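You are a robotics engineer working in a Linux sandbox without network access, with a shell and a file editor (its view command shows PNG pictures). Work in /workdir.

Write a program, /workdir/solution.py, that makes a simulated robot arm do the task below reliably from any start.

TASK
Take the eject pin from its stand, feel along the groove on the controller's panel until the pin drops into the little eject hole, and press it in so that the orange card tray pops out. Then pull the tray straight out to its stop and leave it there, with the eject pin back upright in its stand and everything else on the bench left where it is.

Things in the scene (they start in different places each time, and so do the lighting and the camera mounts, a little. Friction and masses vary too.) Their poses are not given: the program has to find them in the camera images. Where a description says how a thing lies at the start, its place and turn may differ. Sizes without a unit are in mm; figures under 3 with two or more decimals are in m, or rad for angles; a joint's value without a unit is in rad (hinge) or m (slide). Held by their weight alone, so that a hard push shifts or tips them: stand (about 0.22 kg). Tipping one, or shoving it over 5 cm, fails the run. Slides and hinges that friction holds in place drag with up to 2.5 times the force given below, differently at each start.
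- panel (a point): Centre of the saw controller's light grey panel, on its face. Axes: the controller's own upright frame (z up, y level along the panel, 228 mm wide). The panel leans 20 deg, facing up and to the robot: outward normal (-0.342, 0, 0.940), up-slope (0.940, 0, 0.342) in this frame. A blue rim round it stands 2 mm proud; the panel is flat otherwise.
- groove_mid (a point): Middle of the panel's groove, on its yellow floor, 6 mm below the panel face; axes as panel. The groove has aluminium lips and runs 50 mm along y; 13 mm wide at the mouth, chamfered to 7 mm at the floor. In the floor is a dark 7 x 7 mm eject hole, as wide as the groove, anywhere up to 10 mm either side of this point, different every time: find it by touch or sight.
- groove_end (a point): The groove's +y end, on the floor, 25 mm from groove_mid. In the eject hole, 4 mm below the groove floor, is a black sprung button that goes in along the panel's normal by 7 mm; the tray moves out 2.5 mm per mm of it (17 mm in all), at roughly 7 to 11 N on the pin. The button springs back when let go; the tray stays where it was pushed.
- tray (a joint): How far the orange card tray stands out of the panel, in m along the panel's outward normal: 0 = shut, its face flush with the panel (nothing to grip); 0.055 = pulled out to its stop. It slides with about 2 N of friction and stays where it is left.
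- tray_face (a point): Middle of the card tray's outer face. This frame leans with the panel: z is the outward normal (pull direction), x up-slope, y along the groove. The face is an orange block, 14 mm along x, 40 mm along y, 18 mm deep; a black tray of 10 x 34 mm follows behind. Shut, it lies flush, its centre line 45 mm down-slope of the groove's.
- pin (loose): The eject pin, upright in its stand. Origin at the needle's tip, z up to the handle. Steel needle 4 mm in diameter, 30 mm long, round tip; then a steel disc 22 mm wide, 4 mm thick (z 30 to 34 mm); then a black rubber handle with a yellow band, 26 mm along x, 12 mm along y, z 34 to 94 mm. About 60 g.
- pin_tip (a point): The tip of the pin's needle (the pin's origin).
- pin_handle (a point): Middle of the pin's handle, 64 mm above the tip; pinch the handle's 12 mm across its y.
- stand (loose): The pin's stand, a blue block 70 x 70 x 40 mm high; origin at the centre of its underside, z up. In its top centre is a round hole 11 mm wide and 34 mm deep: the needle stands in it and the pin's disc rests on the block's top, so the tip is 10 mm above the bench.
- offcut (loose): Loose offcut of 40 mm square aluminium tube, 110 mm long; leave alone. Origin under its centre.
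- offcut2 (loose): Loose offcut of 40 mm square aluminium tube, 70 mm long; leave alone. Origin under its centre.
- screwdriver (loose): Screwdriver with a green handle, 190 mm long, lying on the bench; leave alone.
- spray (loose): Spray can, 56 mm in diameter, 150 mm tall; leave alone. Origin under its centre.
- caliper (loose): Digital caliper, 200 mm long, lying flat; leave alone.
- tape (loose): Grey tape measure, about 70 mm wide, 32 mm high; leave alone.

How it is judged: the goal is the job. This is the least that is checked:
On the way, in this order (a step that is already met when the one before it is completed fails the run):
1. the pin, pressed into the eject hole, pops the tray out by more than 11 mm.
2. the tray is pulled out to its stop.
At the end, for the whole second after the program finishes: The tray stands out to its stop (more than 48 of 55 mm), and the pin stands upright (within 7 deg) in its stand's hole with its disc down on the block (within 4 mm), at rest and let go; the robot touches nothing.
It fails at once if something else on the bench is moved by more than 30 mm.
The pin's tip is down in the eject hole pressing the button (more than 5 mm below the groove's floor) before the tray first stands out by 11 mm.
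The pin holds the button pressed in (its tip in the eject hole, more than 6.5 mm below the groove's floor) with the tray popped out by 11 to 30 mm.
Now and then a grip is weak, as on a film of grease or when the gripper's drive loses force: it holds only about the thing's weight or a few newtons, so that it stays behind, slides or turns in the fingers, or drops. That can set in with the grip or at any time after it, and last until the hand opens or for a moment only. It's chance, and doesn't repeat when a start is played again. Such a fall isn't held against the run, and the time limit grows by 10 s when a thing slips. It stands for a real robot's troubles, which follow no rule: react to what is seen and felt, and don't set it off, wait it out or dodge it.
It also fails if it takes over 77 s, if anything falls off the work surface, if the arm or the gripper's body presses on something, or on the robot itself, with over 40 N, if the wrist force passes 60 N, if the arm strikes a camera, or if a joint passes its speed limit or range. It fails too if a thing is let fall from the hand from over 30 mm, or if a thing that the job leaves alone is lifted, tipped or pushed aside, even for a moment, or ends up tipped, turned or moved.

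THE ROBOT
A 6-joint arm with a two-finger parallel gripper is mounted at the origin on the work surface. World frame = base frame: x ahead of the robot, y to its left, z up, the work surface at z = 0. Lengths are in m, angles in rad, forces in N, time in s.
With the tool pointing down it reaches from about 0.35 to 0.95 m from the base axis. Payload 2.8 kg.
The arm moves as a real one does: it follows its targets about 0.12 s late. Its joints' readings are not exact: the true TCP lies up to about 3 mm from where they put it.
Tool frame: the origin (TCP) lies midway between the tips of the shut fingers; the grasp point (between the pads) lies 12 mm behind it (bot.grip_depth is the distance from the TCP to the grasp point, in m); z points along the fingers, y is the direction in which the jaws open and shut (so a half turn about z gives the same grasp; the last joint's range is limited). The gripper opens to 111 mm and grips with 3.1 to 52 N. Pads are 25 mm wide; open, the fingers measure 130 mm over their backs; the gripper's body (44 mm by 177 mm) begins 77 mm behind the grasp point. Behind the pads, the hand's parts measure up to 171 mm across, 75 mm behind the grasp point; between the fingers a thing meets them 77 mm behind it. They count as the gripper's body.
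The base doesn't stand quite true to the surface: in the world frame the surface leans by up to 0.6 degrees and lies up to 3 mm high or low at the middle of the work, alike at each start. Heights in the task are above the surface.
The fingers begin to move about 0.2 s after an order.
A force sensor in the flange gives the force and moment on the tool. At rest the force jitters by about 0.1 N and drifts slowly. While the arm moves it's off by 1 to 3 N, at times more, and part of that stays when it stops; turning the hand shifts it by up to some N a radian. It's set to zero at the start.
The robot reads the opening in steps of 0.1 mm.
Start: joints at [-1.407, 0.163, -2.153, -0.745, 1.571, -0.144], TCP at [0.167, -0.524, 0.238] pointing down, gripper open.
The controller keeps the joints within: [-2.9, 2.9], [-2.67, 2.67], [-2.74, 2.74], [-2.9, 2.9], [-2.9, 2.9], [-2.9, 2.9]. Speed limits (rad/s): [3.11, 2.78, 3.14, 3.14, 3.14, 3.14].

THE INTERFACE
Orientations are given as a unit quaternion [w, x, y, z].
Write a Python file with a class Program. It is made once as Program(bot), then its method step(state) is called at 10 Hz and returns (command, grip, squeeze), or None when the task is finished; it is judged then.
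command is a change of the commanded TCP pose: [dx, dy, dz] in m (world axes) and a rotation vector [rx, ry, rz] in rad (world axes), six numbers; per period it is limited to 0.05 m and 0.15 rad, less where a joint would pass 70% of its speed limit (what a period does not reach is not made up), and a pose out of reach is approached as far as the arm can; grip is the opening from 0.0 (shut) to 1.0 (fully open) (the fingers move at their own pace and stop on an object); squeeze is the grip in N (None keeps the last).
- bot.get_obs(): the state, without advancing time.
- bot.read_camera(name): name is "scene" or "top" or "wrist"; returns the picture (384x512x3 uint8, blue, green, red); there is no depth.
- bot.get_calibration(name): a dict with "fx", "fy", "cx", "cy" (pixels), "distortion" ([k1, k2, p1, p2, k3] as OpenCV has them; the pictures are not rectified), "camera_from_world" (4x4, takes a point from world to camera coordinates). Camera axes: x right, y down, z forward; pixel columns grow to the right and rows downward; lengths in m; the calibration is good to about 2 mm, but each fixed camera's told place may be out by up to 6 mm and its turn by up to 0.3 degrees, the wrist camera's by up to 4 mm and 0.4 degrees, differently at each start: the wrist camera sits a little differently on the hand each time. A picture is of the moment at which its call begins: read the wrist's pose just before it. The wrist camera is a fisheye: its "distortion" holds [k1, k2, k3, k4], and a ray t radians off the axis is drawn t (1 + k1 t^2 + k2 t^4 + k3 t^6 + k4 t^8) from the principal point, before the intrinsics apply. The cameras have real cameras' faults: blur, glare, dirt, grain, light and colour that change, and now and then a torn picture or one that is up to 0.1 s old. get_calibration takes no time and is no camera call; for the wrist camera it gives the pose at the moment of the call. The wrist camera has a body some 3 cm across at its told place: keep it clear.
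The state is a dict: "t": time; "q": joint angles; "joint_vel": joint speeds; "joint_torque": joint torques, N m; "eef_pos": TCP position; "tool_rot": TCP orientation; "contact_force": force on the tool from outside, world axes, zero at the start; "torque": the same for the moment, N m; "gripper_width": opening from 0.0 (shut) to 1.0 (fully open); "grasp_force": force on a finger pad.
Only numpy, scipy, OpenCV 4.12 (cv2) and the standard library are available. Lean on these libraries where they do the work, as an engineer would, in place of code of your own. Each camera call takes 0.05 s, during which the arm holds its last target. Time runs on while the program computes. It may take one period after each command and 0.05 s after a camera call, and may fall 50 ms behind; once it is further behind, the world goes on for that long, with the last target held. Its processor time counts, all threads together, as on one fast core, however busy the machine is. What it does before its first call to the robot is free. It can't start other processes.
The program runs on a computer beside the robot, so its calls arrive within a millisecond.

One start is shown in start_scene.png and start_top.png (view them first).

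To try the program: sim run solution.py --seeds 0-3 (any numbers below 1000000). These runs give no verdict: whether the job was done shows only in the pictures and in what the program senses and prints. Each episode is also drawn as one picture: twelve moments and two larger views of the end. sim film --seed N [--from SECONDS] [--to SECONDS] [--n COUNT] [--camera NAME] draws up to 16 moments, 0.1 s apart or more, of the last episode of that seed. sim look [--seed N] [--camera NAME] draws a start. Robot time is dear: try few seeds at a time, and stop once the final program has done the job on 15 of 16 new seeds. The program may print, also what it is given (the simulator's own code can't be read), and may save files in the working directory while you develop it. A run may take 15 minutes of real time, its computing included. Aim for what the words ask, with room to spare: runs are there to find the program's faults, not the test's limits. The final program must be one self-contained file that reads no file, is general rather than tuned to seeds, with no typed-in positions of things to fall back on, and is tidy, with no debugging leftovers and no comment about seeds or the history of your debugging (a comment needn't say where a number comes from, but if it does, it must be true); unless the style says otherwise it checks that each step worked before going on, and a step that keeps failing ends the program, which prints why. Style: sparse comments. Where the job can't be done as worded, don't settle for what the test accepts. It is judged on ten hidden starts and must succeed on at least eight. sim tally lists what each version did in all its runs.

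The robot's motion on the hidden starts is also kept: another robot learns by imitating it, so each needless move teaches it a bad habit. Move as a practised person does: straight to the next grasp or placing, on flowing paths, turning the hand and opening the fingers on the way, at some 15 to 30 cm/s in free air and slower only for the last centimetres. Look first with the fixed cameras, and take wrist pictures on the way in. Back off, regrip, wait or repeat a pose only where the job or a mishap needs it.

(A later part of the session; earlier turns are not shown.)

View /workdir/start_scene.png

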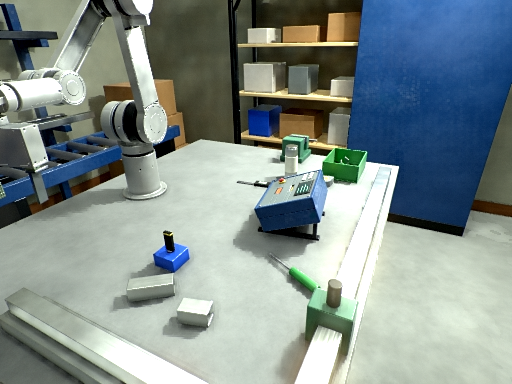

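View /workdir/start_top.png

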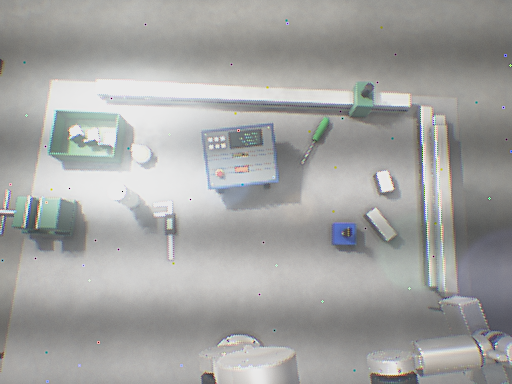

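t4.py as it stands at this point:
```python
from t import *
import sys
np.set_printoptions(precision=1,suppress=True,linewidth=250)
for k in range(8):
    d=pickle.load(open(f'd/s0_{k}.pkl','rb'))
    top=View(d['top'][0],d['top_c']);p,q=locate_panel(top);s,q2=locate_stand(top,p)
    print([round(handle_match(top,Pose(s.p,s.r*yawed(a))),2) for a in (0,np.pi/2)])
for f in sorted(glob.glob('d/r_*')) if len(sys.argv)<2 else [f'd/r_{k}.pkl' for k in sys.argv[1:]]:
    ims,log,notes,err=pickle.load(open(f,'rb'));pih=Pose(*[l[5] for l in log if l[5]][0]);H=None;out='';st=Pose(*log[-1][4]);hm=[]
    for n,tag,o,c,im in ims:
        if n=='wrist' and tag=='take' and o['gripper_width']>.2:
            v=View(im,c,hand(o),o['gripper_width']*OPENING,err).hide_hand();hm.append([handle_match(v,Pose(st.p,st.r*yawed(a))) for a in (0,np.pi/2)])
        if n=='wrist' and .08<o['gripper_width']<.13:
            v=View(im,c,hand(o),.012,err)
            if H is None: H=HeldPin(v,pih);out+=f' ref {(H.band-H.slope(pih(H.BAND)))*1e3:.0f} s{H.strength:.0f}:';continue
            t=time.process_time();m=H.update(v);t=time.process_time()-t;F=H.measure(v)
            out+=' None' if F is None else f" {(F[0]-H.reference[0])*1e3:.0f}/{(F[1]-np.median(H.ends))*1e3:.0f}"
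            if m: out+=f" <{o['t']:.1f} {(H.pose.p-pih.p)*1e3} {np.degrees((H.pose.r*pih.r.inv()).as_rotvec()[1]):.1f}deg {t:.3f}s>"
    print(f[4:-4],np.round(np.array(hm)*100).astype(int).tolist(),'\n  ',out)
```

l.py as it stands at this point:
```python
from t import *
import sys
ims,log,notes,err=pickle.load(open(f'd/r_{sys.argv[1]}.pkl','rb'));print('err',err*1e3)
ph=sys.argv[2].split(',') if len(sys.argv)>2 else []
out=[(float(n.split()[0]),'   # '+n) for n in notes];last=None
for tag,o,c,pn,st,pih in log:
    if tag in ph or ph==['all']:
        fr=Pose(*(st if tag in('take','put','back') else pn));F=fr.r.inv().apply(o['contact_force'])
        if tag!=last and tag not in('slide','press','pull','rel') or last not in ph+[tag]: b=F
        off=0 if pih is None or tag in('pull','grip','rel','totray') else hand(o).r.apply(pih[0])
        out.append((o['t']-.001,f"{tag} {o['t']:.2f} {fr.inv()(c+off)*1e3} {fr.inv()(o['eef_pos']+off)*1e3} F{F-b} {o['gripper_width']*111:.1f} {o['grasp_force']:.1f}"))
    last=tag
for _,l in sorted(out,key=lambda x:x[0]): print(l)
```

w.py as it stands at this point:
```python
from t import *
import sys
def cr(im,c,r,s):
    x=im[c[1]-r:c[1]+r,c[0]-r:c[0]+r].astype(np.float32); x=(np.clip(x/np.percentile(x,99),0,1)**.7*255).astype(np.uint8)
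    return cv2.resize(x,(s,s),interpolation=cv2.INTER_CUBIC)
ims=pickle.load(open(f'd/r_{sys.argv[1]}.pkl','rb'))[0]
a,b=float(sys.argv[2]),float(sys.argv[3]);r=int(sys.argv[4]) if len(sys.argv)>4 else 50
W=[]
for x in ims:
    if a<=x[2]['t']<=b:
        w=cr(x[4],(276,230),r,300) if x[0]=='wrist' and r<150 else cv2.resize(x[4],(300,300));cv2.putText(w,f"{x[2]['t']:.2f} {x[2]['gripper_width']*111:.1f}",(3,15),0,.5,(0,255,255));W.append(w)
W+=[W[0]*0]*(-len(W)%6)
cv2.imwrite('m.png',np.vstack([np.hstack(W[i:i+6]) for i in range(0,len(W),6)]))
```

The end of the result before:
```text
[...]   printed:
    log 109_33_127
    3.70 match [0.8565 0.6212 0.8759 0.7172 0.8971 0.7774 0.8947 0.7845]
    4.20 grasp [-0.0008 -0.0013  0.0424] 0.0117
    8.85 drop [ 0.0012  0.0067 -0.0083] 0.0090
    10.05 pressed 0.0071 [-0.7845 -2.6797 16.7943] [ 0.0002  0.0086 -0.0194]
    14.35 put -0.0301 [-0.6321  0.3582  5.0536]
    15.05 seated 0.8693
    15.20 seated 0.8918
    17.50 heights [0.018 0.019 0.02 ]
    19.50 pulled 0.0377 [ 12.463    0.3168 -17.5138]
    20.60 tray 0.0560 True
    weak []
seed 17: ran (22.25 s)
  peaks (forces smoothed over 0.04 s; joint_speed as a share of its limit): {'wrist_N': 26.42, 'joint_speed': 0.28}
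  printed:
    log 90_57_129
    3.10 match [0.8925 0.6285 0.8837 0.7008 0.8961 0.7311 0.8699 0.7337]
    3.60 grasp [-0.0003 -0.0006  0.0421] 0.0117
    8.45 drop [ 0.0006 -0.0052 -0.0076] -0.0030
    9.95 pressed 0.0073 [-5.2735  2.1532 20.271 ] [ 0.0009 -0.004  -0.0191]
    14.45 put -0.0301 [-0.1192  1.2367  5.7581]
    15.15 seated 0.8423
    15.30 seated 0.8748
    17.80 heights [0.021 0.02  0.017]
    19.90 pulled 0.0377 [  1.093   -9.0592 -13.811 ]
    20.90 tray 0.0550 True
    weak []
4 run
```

```bash
cd /workdir; sim run run.py --seeds 20-31 | grep -v -e drawn -e printed -e match -e seated -e grasp
```

```text
seed 20: ran (21.65 s)
  peaks (forces smoothed over 0.04 s; joint_speed as a share of its limit): {'wrist_N': 27.1, 'joint_speed': 0.34}
    log 110_54_116
    8.45 drop [ 0.0007 -0.0114 -0.0083] -0.0095
    9.85 pressed 0.0074 [-3.0518  0.7709 17.3534] [ 0.001  -0.0099 -0.0198]
    14.05 put -0.0300 [-0.4828 -0.0599  5.1231]
    17.10 heights [0.018 0.019 0.016]
    19.30 pulled 0.0377 [  8.399   -7.8694 -20.2071]
    20.30 tray 0.0560 True
    weak []
seed 21: ran (22.0 s)
  peaks (forces smoothed over 0.04 s; joint_speed as a share of its limit): {'wrist_N': 25.43, 'joint_speed': 0.32}
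    log 111_49_117
    8.70 drop [ 0.0012  0.0064 -0.0068] 0.0090
    9.90 pressed 0.0070 [-2.8292 -1.2953 16.6162] [-0.0002  0.0085 -0.0187]
    14.40 put -0.0300 [-0.5646  1.0767  5.9999]
    17.75 heights [0.017 0.019 0.019]
    19.65 pulled 0.0375 [ 12.9034  -1.7874 -19.1042]
    20.65 tray 0.0560 True
    weak [(18.1, 7)]
seed 22: ran (22.8 s)
  peaks (forces smoothed over 0.04 s; joint_speed as a share of its limit): {'wrist_N': 24.46, 'joint_speed': 0.28}
    log 88_53_127
    8.75 drop [ 0.0016  0.0065 -0.0084] 0.0090
    10.25 pressed 0.0071 [ 0.2404 -0.2945 21.176 ] [-0.002   0.0107 -0.0193]
    15.00 put -0.0300 [-0.4888  0.2366  5.3482]
    18.35 heights [0.02  0.02  0.019]
    20.35 pulled 0.0377 [ 12.7432  -0.7268 -19.0518]
    21.45 tray 0.0560 True
    weak []
seed 23: ran (21.75 s)
  peaks (forces smoothed over 0.04 s; joint_speed as a share of its limit): {'wrist_N': 25.92, 'joint_speed': 0.29}
    log 105_51_126
    8.30 drop [ 0.0008  0.0034 -0.0065] 0.0060
    9.60 pressed 0.0074 [-2.4827 -0.1156 17.7343] [-0.0003  0.0059 -0.0185]
    14.05 put -0.0300 [-0.9042 -0.2428  6.7861]
    17.30 heights [0.019 0.02  0.019]
    19.40 pulled 0.0377 [ 12.9917   5.0835 -21.2401]
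    20.40 tray 0.0570 True
    weak []
seed 24: ran (21.65 s)
  peaks (forces smoothed over 0.04 s; joint_speed as a share of its limit): {'wrist_N': 38.37, 'joint_speed': 0.35}
    log 94_44_111
    7.95 drop [ 0.0011 -0.0015 -0.0006] 0.0010
    9.25 SLIP [-1.7  0.  44.1] [180.   -0.9   0. ]
    9.60 pressed 0.0080 [-4.381   0.1132 24.5785] [ 0.0011  0.0006 -0.014 ]
    14.15 put -0.0291 [-1.9643  1.2491 10.7393]
    17.30 heights [0.022 0.022 0.022]
    19.20 pulled 0.0375 [ 13.0523   1.9571 -21.3911]
    20.30 tray 0.0570 True
    weak [(4.3, 5)]
seed 25: ran (21.35 s)
  peaks (forces smoothed over 0.04 s; joint_speed as a share of its limit): {'wrist_N': 25.69, 'joint_speed': 0.37}
    log 84_59_109
    8.35 drop [ 0.0014 -0.01   -0.0077] -0.0075
    9.75 pressed 0.0075 [-4.1226  0.564  17.9236] [ 0.0004 -0.0073 -0.019 ]
    13.95 put -0.0300 [-1.087   1.2527  6.0623]
    17.00 heights [0.019 0.019 0.017]
    19.00 pulled 0.0376 [  9.7088   3.0362 -12.6783]
    20.00 tray 0.0550 True
    weak []
seed 26: ran (22.65 s)
  peaks (forces smoothed over 0.04 s; joint_speed as a share of its limit): {'wrist_N': 33.05, 'joint_speed': 0.28}
    log 101_47_129
    9.10 drop [ 0.0014 -0.0021 -0.0131] 0.0000
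    10.50 SLIP [ 1.1  0.  33.8] [180.    2.7   0. ]
    10.75 pressed 0.0076 [-5.8874  1.2939 27.7707] [ 0.0007  0.0005 -0.0163]
    15.15 put -0.0260 [-2.6566  0.8774 12.5084]
    18.30 heights [0.022 0.022 0.02 ]
    20.20 pulled 0.0372 [  9.6714   3.0728 -13.6827]
    21.30 tray 0.0570 True
    weak [(4.0, 22), (4.0, 7), (4.2, 7), (4.2, 7), (4.4, 7), (4.5, 7), (4.6, 7), (4.7, 7)]
seed 27: ran (21.3 s)
  peaks (forces smoothed over 0.04 s; joint_speed as a share of its limit): {'wrist_N': 30.69, 'joint_speed': 0.28}
    log 101_30_131
    8.40 drop [ 0.0011  0.0034 -0.0084] 0.0055
    9.70 pressed 0.0074 [-2.8353 -2.5944 21.1662] [ 0.0009  0.0049 -0.0197]
    13.90 put -0.0301 [-1.2371  0.1575  5.4575]
    16.85 heights [0.018 0.018 0.02 ]
    18.95 pulled 0.0379 [ 15.8144  -0.8869 -25.1874]
    19.95 tray 0.0540 True
    weak []
seed 28: ran (21.95 s)
  peaks (forces smoothed over 0.04 s; joint_speed as a share of its limit): {'wrist_N': 24.43, 'joint_speed': 0.29}
    log 104_34_133
    8.55 drop [ 0.0006 -0.0071 -0.0045] -0.0045
    9.75 pressed 0.0068 [-1.9245 -4.0611 19.8236] [ 0.0003 -0.0049 -0.0148]
    14.35 put -0.0300 [-0.2501  0.6618  5.7798]
    17.80 heights [0.017 0.019 0.018]
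    19.50 pulled 0.0374 [ 11.8953  -0.5981 -13.8685]
    20.60 tray 0.0560 True
    weak []
seed 29: ran (21.0 s)
  peaks (forces smoothed over 0.04 s; joint_speed as a share of its limit): {'wrist_N': 26.97, 'joint_speed': 0.38}
    log 91_43_110
    8.35 drop [ 0.0014 -0.0125 -0.0079] -0.0100
    9.55 pressed 0.0070 [-2.3872 -0.1558 18.1274] [ 0.0002 -0.0105 -0.0197]
    13.70 put -0.0300 [-1.5622  0.808   5.6359]
    16.65 heights [0.017 0.019 0.019]
    18.65 pulled 0.0377 [  8.5817   1.7121 -13.3715]
    19.65 tray 0.0560 True
    weak []
seed 30: ran (21.6 s)
  peaks (forces smoothed over 0.04 s; joint_speed as a share of its limit): {'wrist_N': 29.62, 'joint_speed': 0.31}
    log 87_35_130
    8.60 drop [ 0.0011  0.004  -0.008 ] 0.0065
    9.90 pressed 0.0071 [-2.7229  1.5098 14.3905] [ 0.0001  0.0062 -0.019 ]
    14.20 put -0.0300 [-1.5443  0.4925  7.1558]
    17.25 heights [0.022 0.019 0.02 ]
    19.15 pulled 0.0377 [ 16.1089   4.6443 -19.5809]
    20.25 tray 0.0560 True
    weak []
seed 31: ran (21.9 s)
  peaks (forces smoothed over 0.04 s; joint_speed as a share of its limit): {'wrist_N': 26.91, 'joint_speed': 0.38}
    log 116_43_120
    8.95 drop [ 0.0008 -0.0115 -0.009 ] -0.0090
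    10.45 pressed 0.0075 [ 0.4263 -0.1801 16.0705] [-0.003  -0.0081 -0.0202]
    14.60 put -0.0300 [-0.1776  1.5722  6.3976]
    17.55 heights [0.017 0.017 0.018]
    19.55 pulled 0.0376 [ 14.0897   0.7727 -19.197 ]
    20.55 tray 0.0560 True
    weak []
12 run
```

```bash
cd /workdir; python3 t4.py 94_44_111 101_47_129 104_34_133 116_43_120 88_53_127| tail -10; for k in 94_44_111 104_34_133 116_43_120 88_53_127; do python3 l.py $k | grep -e stand -e panel -e grasp -e err; done;  python3 l.py 116_43_120 slide,press | grep -v '#'; python3 l.py 101_47_129 slide,press,put | grep -v '#'; python3 w.py 94_44_111 3 13
```

View /workdir/m.png

```text
94_44_111 [[84, 70], [82, 61], [68, 57], [72, 66]] 
    ref 10 s16: -0/0 4/3 4/6 5/4 5/4 5/2 10/-2 <9.2 [-1.3  0.   1.8] -0.9deg 0.012s> 11/-2 6/-2 6/-8 7/-8 6/-8
101_47_129 [[92, 62], [87, 74], [87, 73], [87, 80]] 
    ref -3 s16: 0/15 -1/-4 0/0 0/0 -0/0 -73/-20 <10.5 [ 1.5  0.  -8.2] 2.7deg 0.011s> -69/-26 -73/-20 -73/-20 -74/-20
104_34_133 [[85, 61], [81, 67], [79, 68], [83, 71]] 
    ref -0 s16: -1/16 0/-3 -0/0 -0/0 0/0 0/18 1/6 -0/0 -1/0 0/0
116_43_120 [[83, 53], [77, 53], [88, 65], [86, 77]] 
    ref -6 s8: -0/0 -1/-8 -2/-2 0/-5 1/-2 1/-3 1/0 0/-3 -2/0 -1/-1 -0/-2
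88_53_127 [[88, 78], [86, 70], [86, 73], [89, 79]] 
    ref -4 s16: -0/0 -1/-2 0/0 0/0 1/0 1/-2 1/-6 0/0 -0/0 -0/-6 -0/-6
err [-1.   1.5  3.9]
   # 1.70 stand [ 481.2 -232.9   39.2] [ -0.   -0.  -12.1] 1.0000
   # 1.95 stand [ 482.  -232.1   38.4] [ -0.  -0. -12.] 1.0000
   # 2.20 stand [ 481.3 -231.8   39.5] [ -0.   -0.  -12.5] 0.9804
   # 2.45 stand [ 481.7 -231.7   39.7] [ -0.   -0.  -12.7] 0.8958
   # 3.70 grasp [-0.0004  0.      0.0422] 0.0117
   # 5.45 panel [568.1  66.2 129.4] [ -1.2 -19.5   7.6] 0.9110
   # 5.70 panel [569.   66.9 128.2] [ -1.1 -19.5   7.3] 0.8937
   # 5.95 panel [569.1  67.  127.4] [ -0.5 -19.6   7.1] 0.9516
   # 6.20 panel [569.1  66.4 127.4] [  0.2 -19.7   7.1] 0.9824
   # 16.15 panel [568.9  67.  128.2] [ -0.9 -18.8   7.5] 0.9053
   # 16.40 panel [569.1  67.2 128.1] [ -0.8 -18.8   7.1] 0.9118
   # 16.65 panel [569.1  66.2 127.4] [  0.5 -19.    7.3] 0.9315
   # 20.30 panel [569.2  66.1 127.7] [  0.7 -19.1   7.2] 0.8688
err [-3.   0.7  4.1]
   # 2.10 stand [ 526.7 -176.5   40.8] [-0.  -0.  19.1] 1.0000
   # 2.35 stand [ 526.9 -176.1   39.7] [-0.  -0.  19.1] 1.0000
   # 2.60 stand [ 527.3 -175.8   40.5] [-0.  -0.  18.7] 1.0000
   # 2.85 stand [ 527.3 -175.6   39.3] [-0. -0. 19.] 0.9574
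   # 4.10 grasp [-0.0006 -0.0009  0.0423] 0.0117
   # 6.05 panel [673.8 164.8 128.6] [ -0.1 -20.  -10.5] 0.9876
   # 6.30 panel [674.4 164.9 128.2] [ -0.2 -20.1 -10.6] 0.9310
   # 6.55 panel [674.2 164.9 127.7] [ -0.  -20.9 -10.7] 0.9110
   # 6.80 panel [674.3 164.9 127.6] [ -0.  -20.8 -10.7] 0.9765
   # 16.75 panel [673.6 165.2 128.7] [ -0.2 -20.4 -10.5] 0.8787
   # 17.00 panel [673.8 165.3 128. ] [ -0.2 -20.5 -10.7] 0.8964
   # 17.25 panel [673.9 165.2 127.7] [ -0.2 -20.9 -10.8] 0.8286
   # 20.60 panel [674.1 165.2 128. ] [ -0.2 -20.6 -10.7] 0.8479
err [-2.8 -2.6  1.6]
   # 2.30 stand [ 575.5 -219.6   44.6] [-0.  -0.  29.9] 1.0000
   # 2.55 stand [ 575.8 -219.2   44.4] [-0.  -0.  29.9] 1.0000
   # 2.80 stand [ 574.9 -219.5   42.8] [-0.  -0.  29.4] 1.0000
   # 3.05 stand [ 575.3 -219.3   41.9] [-0.  -0.  29.7] 0.9767
   # 4.20 grasp [-0.0003 -0.0008  0.0421] 0.0117
   # 5.55 panel [597.9 -18.5 132.6] [ -0.7 -19.9   1.1] 1.0000
   # 5.80 panel [597.7 -18.4 132. ] [ -0.6 -19.9   1.2] 0.9559
   # 6.05 panel [597.5 -18.2 132. ] [ -0.5 -19.9   1. ] 0.9497
   # 6.30 panel [597.6 -18.6 131.4] [  0.6 -19.9   0.9] 0.9364
   # 16.40 panel [597.3 -18.  132. ] [ -0.6 -19.7   1. ] 0.8655
   # 16.65 panel [597.3 -18.  131.9] [ -0.5 -19.3   0.9] 0.8739
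   # 16.90 panel [597.6 -18.1 130.9] [ -0.  -19.5   0.9] 0.8714
   # 20.55 panel [597.5 -18.2 131.2] [  0.1 -19.6   0.9] 0.8524
err [ 0.5 -0.  -0.3]
   # 1.50 stand [ 444.6 -267.2   42.9] [ -0.   -0.  -26.7] 1.0000
   # 1.75 stand [ 445.  -267.8   44.8] [ -0.   -0.  -26.6] 1.0000
   # 2.00 stand [ 445.2 -267.2   44.2] [ -0.   -0.  -26.7] 1.0000
   # 2.25 stand [ 445.7 -267.6   43.6] [ -0.   -0.  -26.8] 0.9362
   # 3.50 grasp [-0.0004  0.0001  0.0422] 0.0117
   # 5.45 panel [639.1  62.  133.8] [ -1.1 -19.6  15.6] 0.9960
   # 5.70 panel [639.8  62.5 132.8] [ -0.9 -19.1  15.6] 0.9833
   # 5.95 panel [640.3  62.  131.8] [  0.3 -19.8  15.6] 0.9800
   # 6.20 panel [640.1  61.8 131.7] [  0.5 -19.9  15.3] 1.0000
   # 17.20 panel [638.9  63.1 133.6] [ -1.5 -19.3  15.6] 0.9440
   # 17.45 panel [639.8  62.5 132.4] [ -0.3 -19.5  15.6] 0.9170
   # 17.70 panel [640.1  61.8 131.7] [  0.6 -19.8  15.5] 0.9321
   # 21.45 panel [640.1  61.8 131.8] [  0.6 -19.9  15.4] 0.8869
err [-2.8 -2.6  1.6]
slide 8.05 [  0.1 -16.4 -10.4] [  0.4 -17.3  -8.8] F[0. 0. 0.] 11.7 40.0
slide 8.15 [  0.  -15.6 -10.4] [  0.7 -17.2  -9.1] F[-3.  -0.3  6.8] 11.7 40.0
slide 8.25 [ -0.2 -14.7 -10.1] [  0.7 -17.1  -9.1] F[-3.5 -2.1  6. ] 11.7 40.0
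slide 8.35 [ -0.5 -13.9  -9.8] [  0.7 -16.7  -9.1] F[-3.1 -3.4  3.7] 11.7 40.0
slide 8.45 [ -0.8 -13.   -9.6] [  0.8 -16.2  -9. ] F[-3.2 -4.4  3.4] 11.7 40.0
slide 8.55 [ -1.1 -12.1  -9.4] [  0.9 -15.5  -9. ] F[-4.7 -4.9  3.2] 11.7 40.0
slide 8.65 [ -1.4 -11.2  -9.3] [  0.9 -14.7  -9. ] F[-5.6 -4.2  2.2] 11.7 40.0
slide 8.75 [ -1.8 -10.3  -9.2] [  1.  -13.9  -8.9] F[-6.8 -5.2  0.8] 11.7 40.0
slide 8.85 [-2.3 -9.4 -9.2] [  1.1 -12.8  -9. ] F[-6.6 -1.3 -5.7] 11.7 40.0
slide 8.95 [-2.7 -8.5 -9.4] [  0.8 -11.5  -9. ] F[-3.5 -1.8 -8.9] 11.7 40.0
press 9.05 [ -2.7  -7.4 -10.2] [  0.8 -10.5  -8.7] F[-3.8 -2.1 -9.4] 11.7 40.0
press 9.15 [ -3.   -7.4 -11.3] [ 1.  -9.5 -8.9] F[-5.5 -1.7 -7.1] 11.7 40.0
press 9.25 [ -3.3  -7.4 -12.4] [ 0.8 -9.  -9.9] F[-2.8 -0.4 -7.2] 11.7 40.0
press 9.35 [ -3.6  -7.4 -13.5] [  0.5  -8.9 -11. ] F[-0.4 -0.5 -7.9] 11.7 40.0
press 9.45 [ -3.7  -7.4 -14.6] [  0.3  -8.9 -11.9] F[ 1.2 -0.5 -7.7] 11.7 40.0
press 9.55 [ -3.7  -7.4 -15.7] [  0.3  -8.9 -12.7] F[ 1.6 -0.2 -1.9] 11.7 40.0
press 9.65 [ -3.7  -7.4 -16.8] [  0.1  -8.9 -13.2] F[ 3.5 -0.6  0.2] 11.7 40.0
press 9.75 [ -3.7  -7.4 -17.9] [ -0.1  -8.8 -14.1] F[ 5.  -0.6  0.2] 11.7 40.0
press 9.85 [ -3.7  -7.4 -19. ] [ -0.7  -8.7 -15.3] F[ 6.1 -0.7  0.4] 11.7 40.0
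press 9.95 [ -3.7  -7.4 -20.1] [ -1.3  -8.5 -16.5] F[ 6.1 -1.4  0.6] 11.7 40.0
press 10.05 [ -3.8  -7.4 -20.7] [ -1.9  -8.4 -17.7] F[ 6.4 -0.9  1.5] 11.7 40.0
press 10.15 [ -3.8  -7.4 -21.3] [ -2.4  -8.3 -18.6] F[ 6.2 -0.7  1.5] 11.7 40.0
press 10.25 [ -3.8  -7.3 -21.9] [ -2.8  -8.2 -19.3] F[ 5.  -0.1  2.1] 11.7 40.0
press 10.35 [ -3.8  -7.3 -22.5] [ -3.   -8.1 -19.9] F[ 5.7 -0.6  2.2] 11.7 40.0
err [2.6 1.3 1.7]
slide 8.30 [  0.1  -6.4 -14.4] [  0.7  -7.1 -12.6] F[0. 0. 0.] 11.7 40.0
slide 8.40 [  0.1  -5.6 -14.4] [  1.1  -7.1 -12.8] F[-2.4  0.3  5.6] 11.7 40.0
slide 8.50 [ -0.   -4.8 -14.1] [  1.1  -7.  -12.9] F[-2.3 -1.6  5.2] 11.7 40.0
slide 8.60 [ -0.1  -3.9 -13.9] [  1.2  -6.7 -12.8] F[-2.2 -2.9  4.4] 11.7 40.0
slide 8.70 [ -0.3  -3.  -13.7] [  1.2  -6.2 -12.8] F[-3.2 -3.2  4.5] 11.7 40.0
slide 8.80 [ -0.5  -2.1 -13.5] [  1.3  -5.5 -12.8] F[-3.7 -4.1  4.5] 11.7 40.0
slide 8.90 [ -0.7  -1.2 -13.3] [  1.3  -4.5 -13. ] F[-2.1  0.2 -7.6] 11.7 40.0
slide 9.00 [ -0.8  -0.3 -13.6] [  1.4  -3.1 -13. ] F[-4.   0.7 -5.9] 11.7 40.0
slide 9.10 [ -1.    0.6 -13.9] [  1.4  -2.1 -13.1] F[-5.2 -0.8 -7.6] 11.7 40.0
press 9.20 [ -1.    1.2 -14.7] [  1.5  -1.2 -13.1] F[-5.6 -0.4 -8.2] 11.7 40.0
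press 9.30 [ -1.3   1.2 -15.8] [  1.4  -0.4 -13.6] F[-5.8  0.  -6.8] 11.7 40.0
press 9.40 [ -1.6   1.2 -16.9] [  1.3  -0.1 -14.6] F[-3.   0.1 -6.8] 11.7 40.0
press 9.50 [ -1.8   1.2 -18. ] [  1.   -0.1 -15.6] F[-0.8  0.5 -7.7] 11.7 40.0
press 9.60 [ -1.8   1.2 -19.1] [  1.   -0.  -16.4] F[-0.2  0.8 -3.9] 11.7 40.0
press 9.70 [ -1.7   1.2 -20.2] [  1.2  -0.1 -16.9] F[-1.8  1.4  4.5] 11.7 40.0
press 9.80 [ -1.8   1.2 -21.3] [  1.1  -0.  -17.7] F[-0.5  0.8  4.6] 11.7 40.0
press 9.90 [ -1.8   1.2 -22.4] [  0.9  -0.  -18.5] F[2.1 0.6 5.1] 11.7 40.0
press 10.00 [ -1.8   1.2 -23.5] [  0.6   0.1 -19.5] F[4.9 0.2 4.6] 11.7 40.0
press 10.10 [ -1.8   1.2 -24.6] [  0.1   0.2 -20.7] F[ 5.  -0.2  5.3] 11.7 40.0
press 10.20 [ -1.8   1.2 -25.2] [ -0.5   0.4 -21.9] F[ 4.8 -0.4  6. ] 11.7 40.0
press 10.30 [ -1.9   1.2 -25.8] [ -1.1   0.5 -23. ] F[ 4.2 -0.4  6. ] 11.7 40.0
press 10.40 [ -1.9   1.2 -26.4] [ -1.4   0.6 -23.6] F[ 4.5 -0.   6.1] 11.7 40.0
press 10.50 [ -0.4   1.3 -18.8] [  0.3   0.6 -15.8] F[ 1.6  0.8 10.6] 11.7 40.0
press 10.65 [ -0.4   1.2 -19.4] [  0.5   0.5 -16.1] F[-0.6  1.5 16.6] 11.7 40.0
put 13.35 [0.  0.  9.5] [ 1.5  1.7 12.8] F[0. 0. 0.] 11.7 40.0
put 13.45 [ 0.1 -0.   7.5] [ 1.1  0.6 10.3] F[ 0.2 -0.5 -0.4] 11.7 40.0
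put 13.55 [ 0.1 -0.   5.5] [ 1.2 -0.2  9.3] F[0.7 0.2 0.3] 11.7 40.0
put 13.65 [ 0.1 -0.   3.5] [ 1.1 -0.5  7.6] F[ 0.2  0.1 -1. ] 11.7 40.0
put 13.75 [ 0.1 -0.   1.5] [ 0.7 -0.5  5.1] F[ 0.   0.1 -1. ] 11.7 40.0
put 13.85 [ 0.1 -0.  -0.5] [ 0.4 -0.5  2.6] F[ 0.  -0.4 -0.5] 11.7 40.0
put 13.95 [ 0.1 -0.  -2.5] [ 0.3 -0.4  0.3] F[ 0.2 -0.4 -0.4] 11.7 40.0
put 14.05 [ 0.1 -0.  -4.5] [ 0.3 -0.4 -1.7] F[ 0.1 -0.5 -0.3] 11.7 40.0
put 14.15 [ 0.1 -0.  -6.5] [ 0.3 -0.4 -3.7] F[ 0.8 -0.2  0.2] 11.7 40.0
put 14.25 [ 0.1 -0.  -8.5] [ 0.2 -0.4 -5.7] F[ 0.3  0.8 -1. ] 11.7 40.0
put 14.35 [  0.1  -0.  -14.5] [ 0.5 -0.5 -7.8] F[ 0.1  0.1 -0.6] 11.7 40.0
put 14.45 [  0.1  -0.1 -19.9] [  0.8  -0.9 -12.2] F[-0.2 -0.6  0.3] 11.7 40.0
put 14.55 [  0.   -0.  -22.9] [ -0.1  -0.5 -18.9] F[-0.6 -1.2 -0.8] 11.7 40.0
put 14.65 [ -0.1   0.  -24.5] [ -0.8  -0.1 -23.5] F[ 0.7 -0.9 -0.7] 11.7 40.0
put 14.75 [ -0.    0.  -25.4] [ -0.6  -0.2 -24.8] F[ 0.3 -0.2 -0.3] 11.7 40.0
put 14.85 [  0.   -0.  -26.1] [ -0.1  -0.5 -24.8] F[ 0.4 -0.9 -0.4] 11.7 40.0
put 14.95 [  0.1  -0.  -26.8] [  0.2  -0.6 -25. ] F[ 0.3 -1.2 -0.7] 11.7 40.0
put 15.05 [  0.1  -0.  -27.5] [  0.1  -0.6 -25.8] F[ 0.7 -1.  -0.8] 11.7 40.0
put 15.15 [  0.1  -0.1 -28.2] [  0.7  -0.8 -26. ] F[-2.3 -0.1 11.8] 11.7 40.0
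put 15.25 [  0.2  -0.1 -28.2] [  1.2  -1.  -26. ] F[-2.7  1.  16.1] 11.7 40.0
put 15.35 [  0.2  -0.1 -28.2] [  1.2  -1.1 -26. ] F[-3.3  1.2 16.2] 11.7 40.0
```

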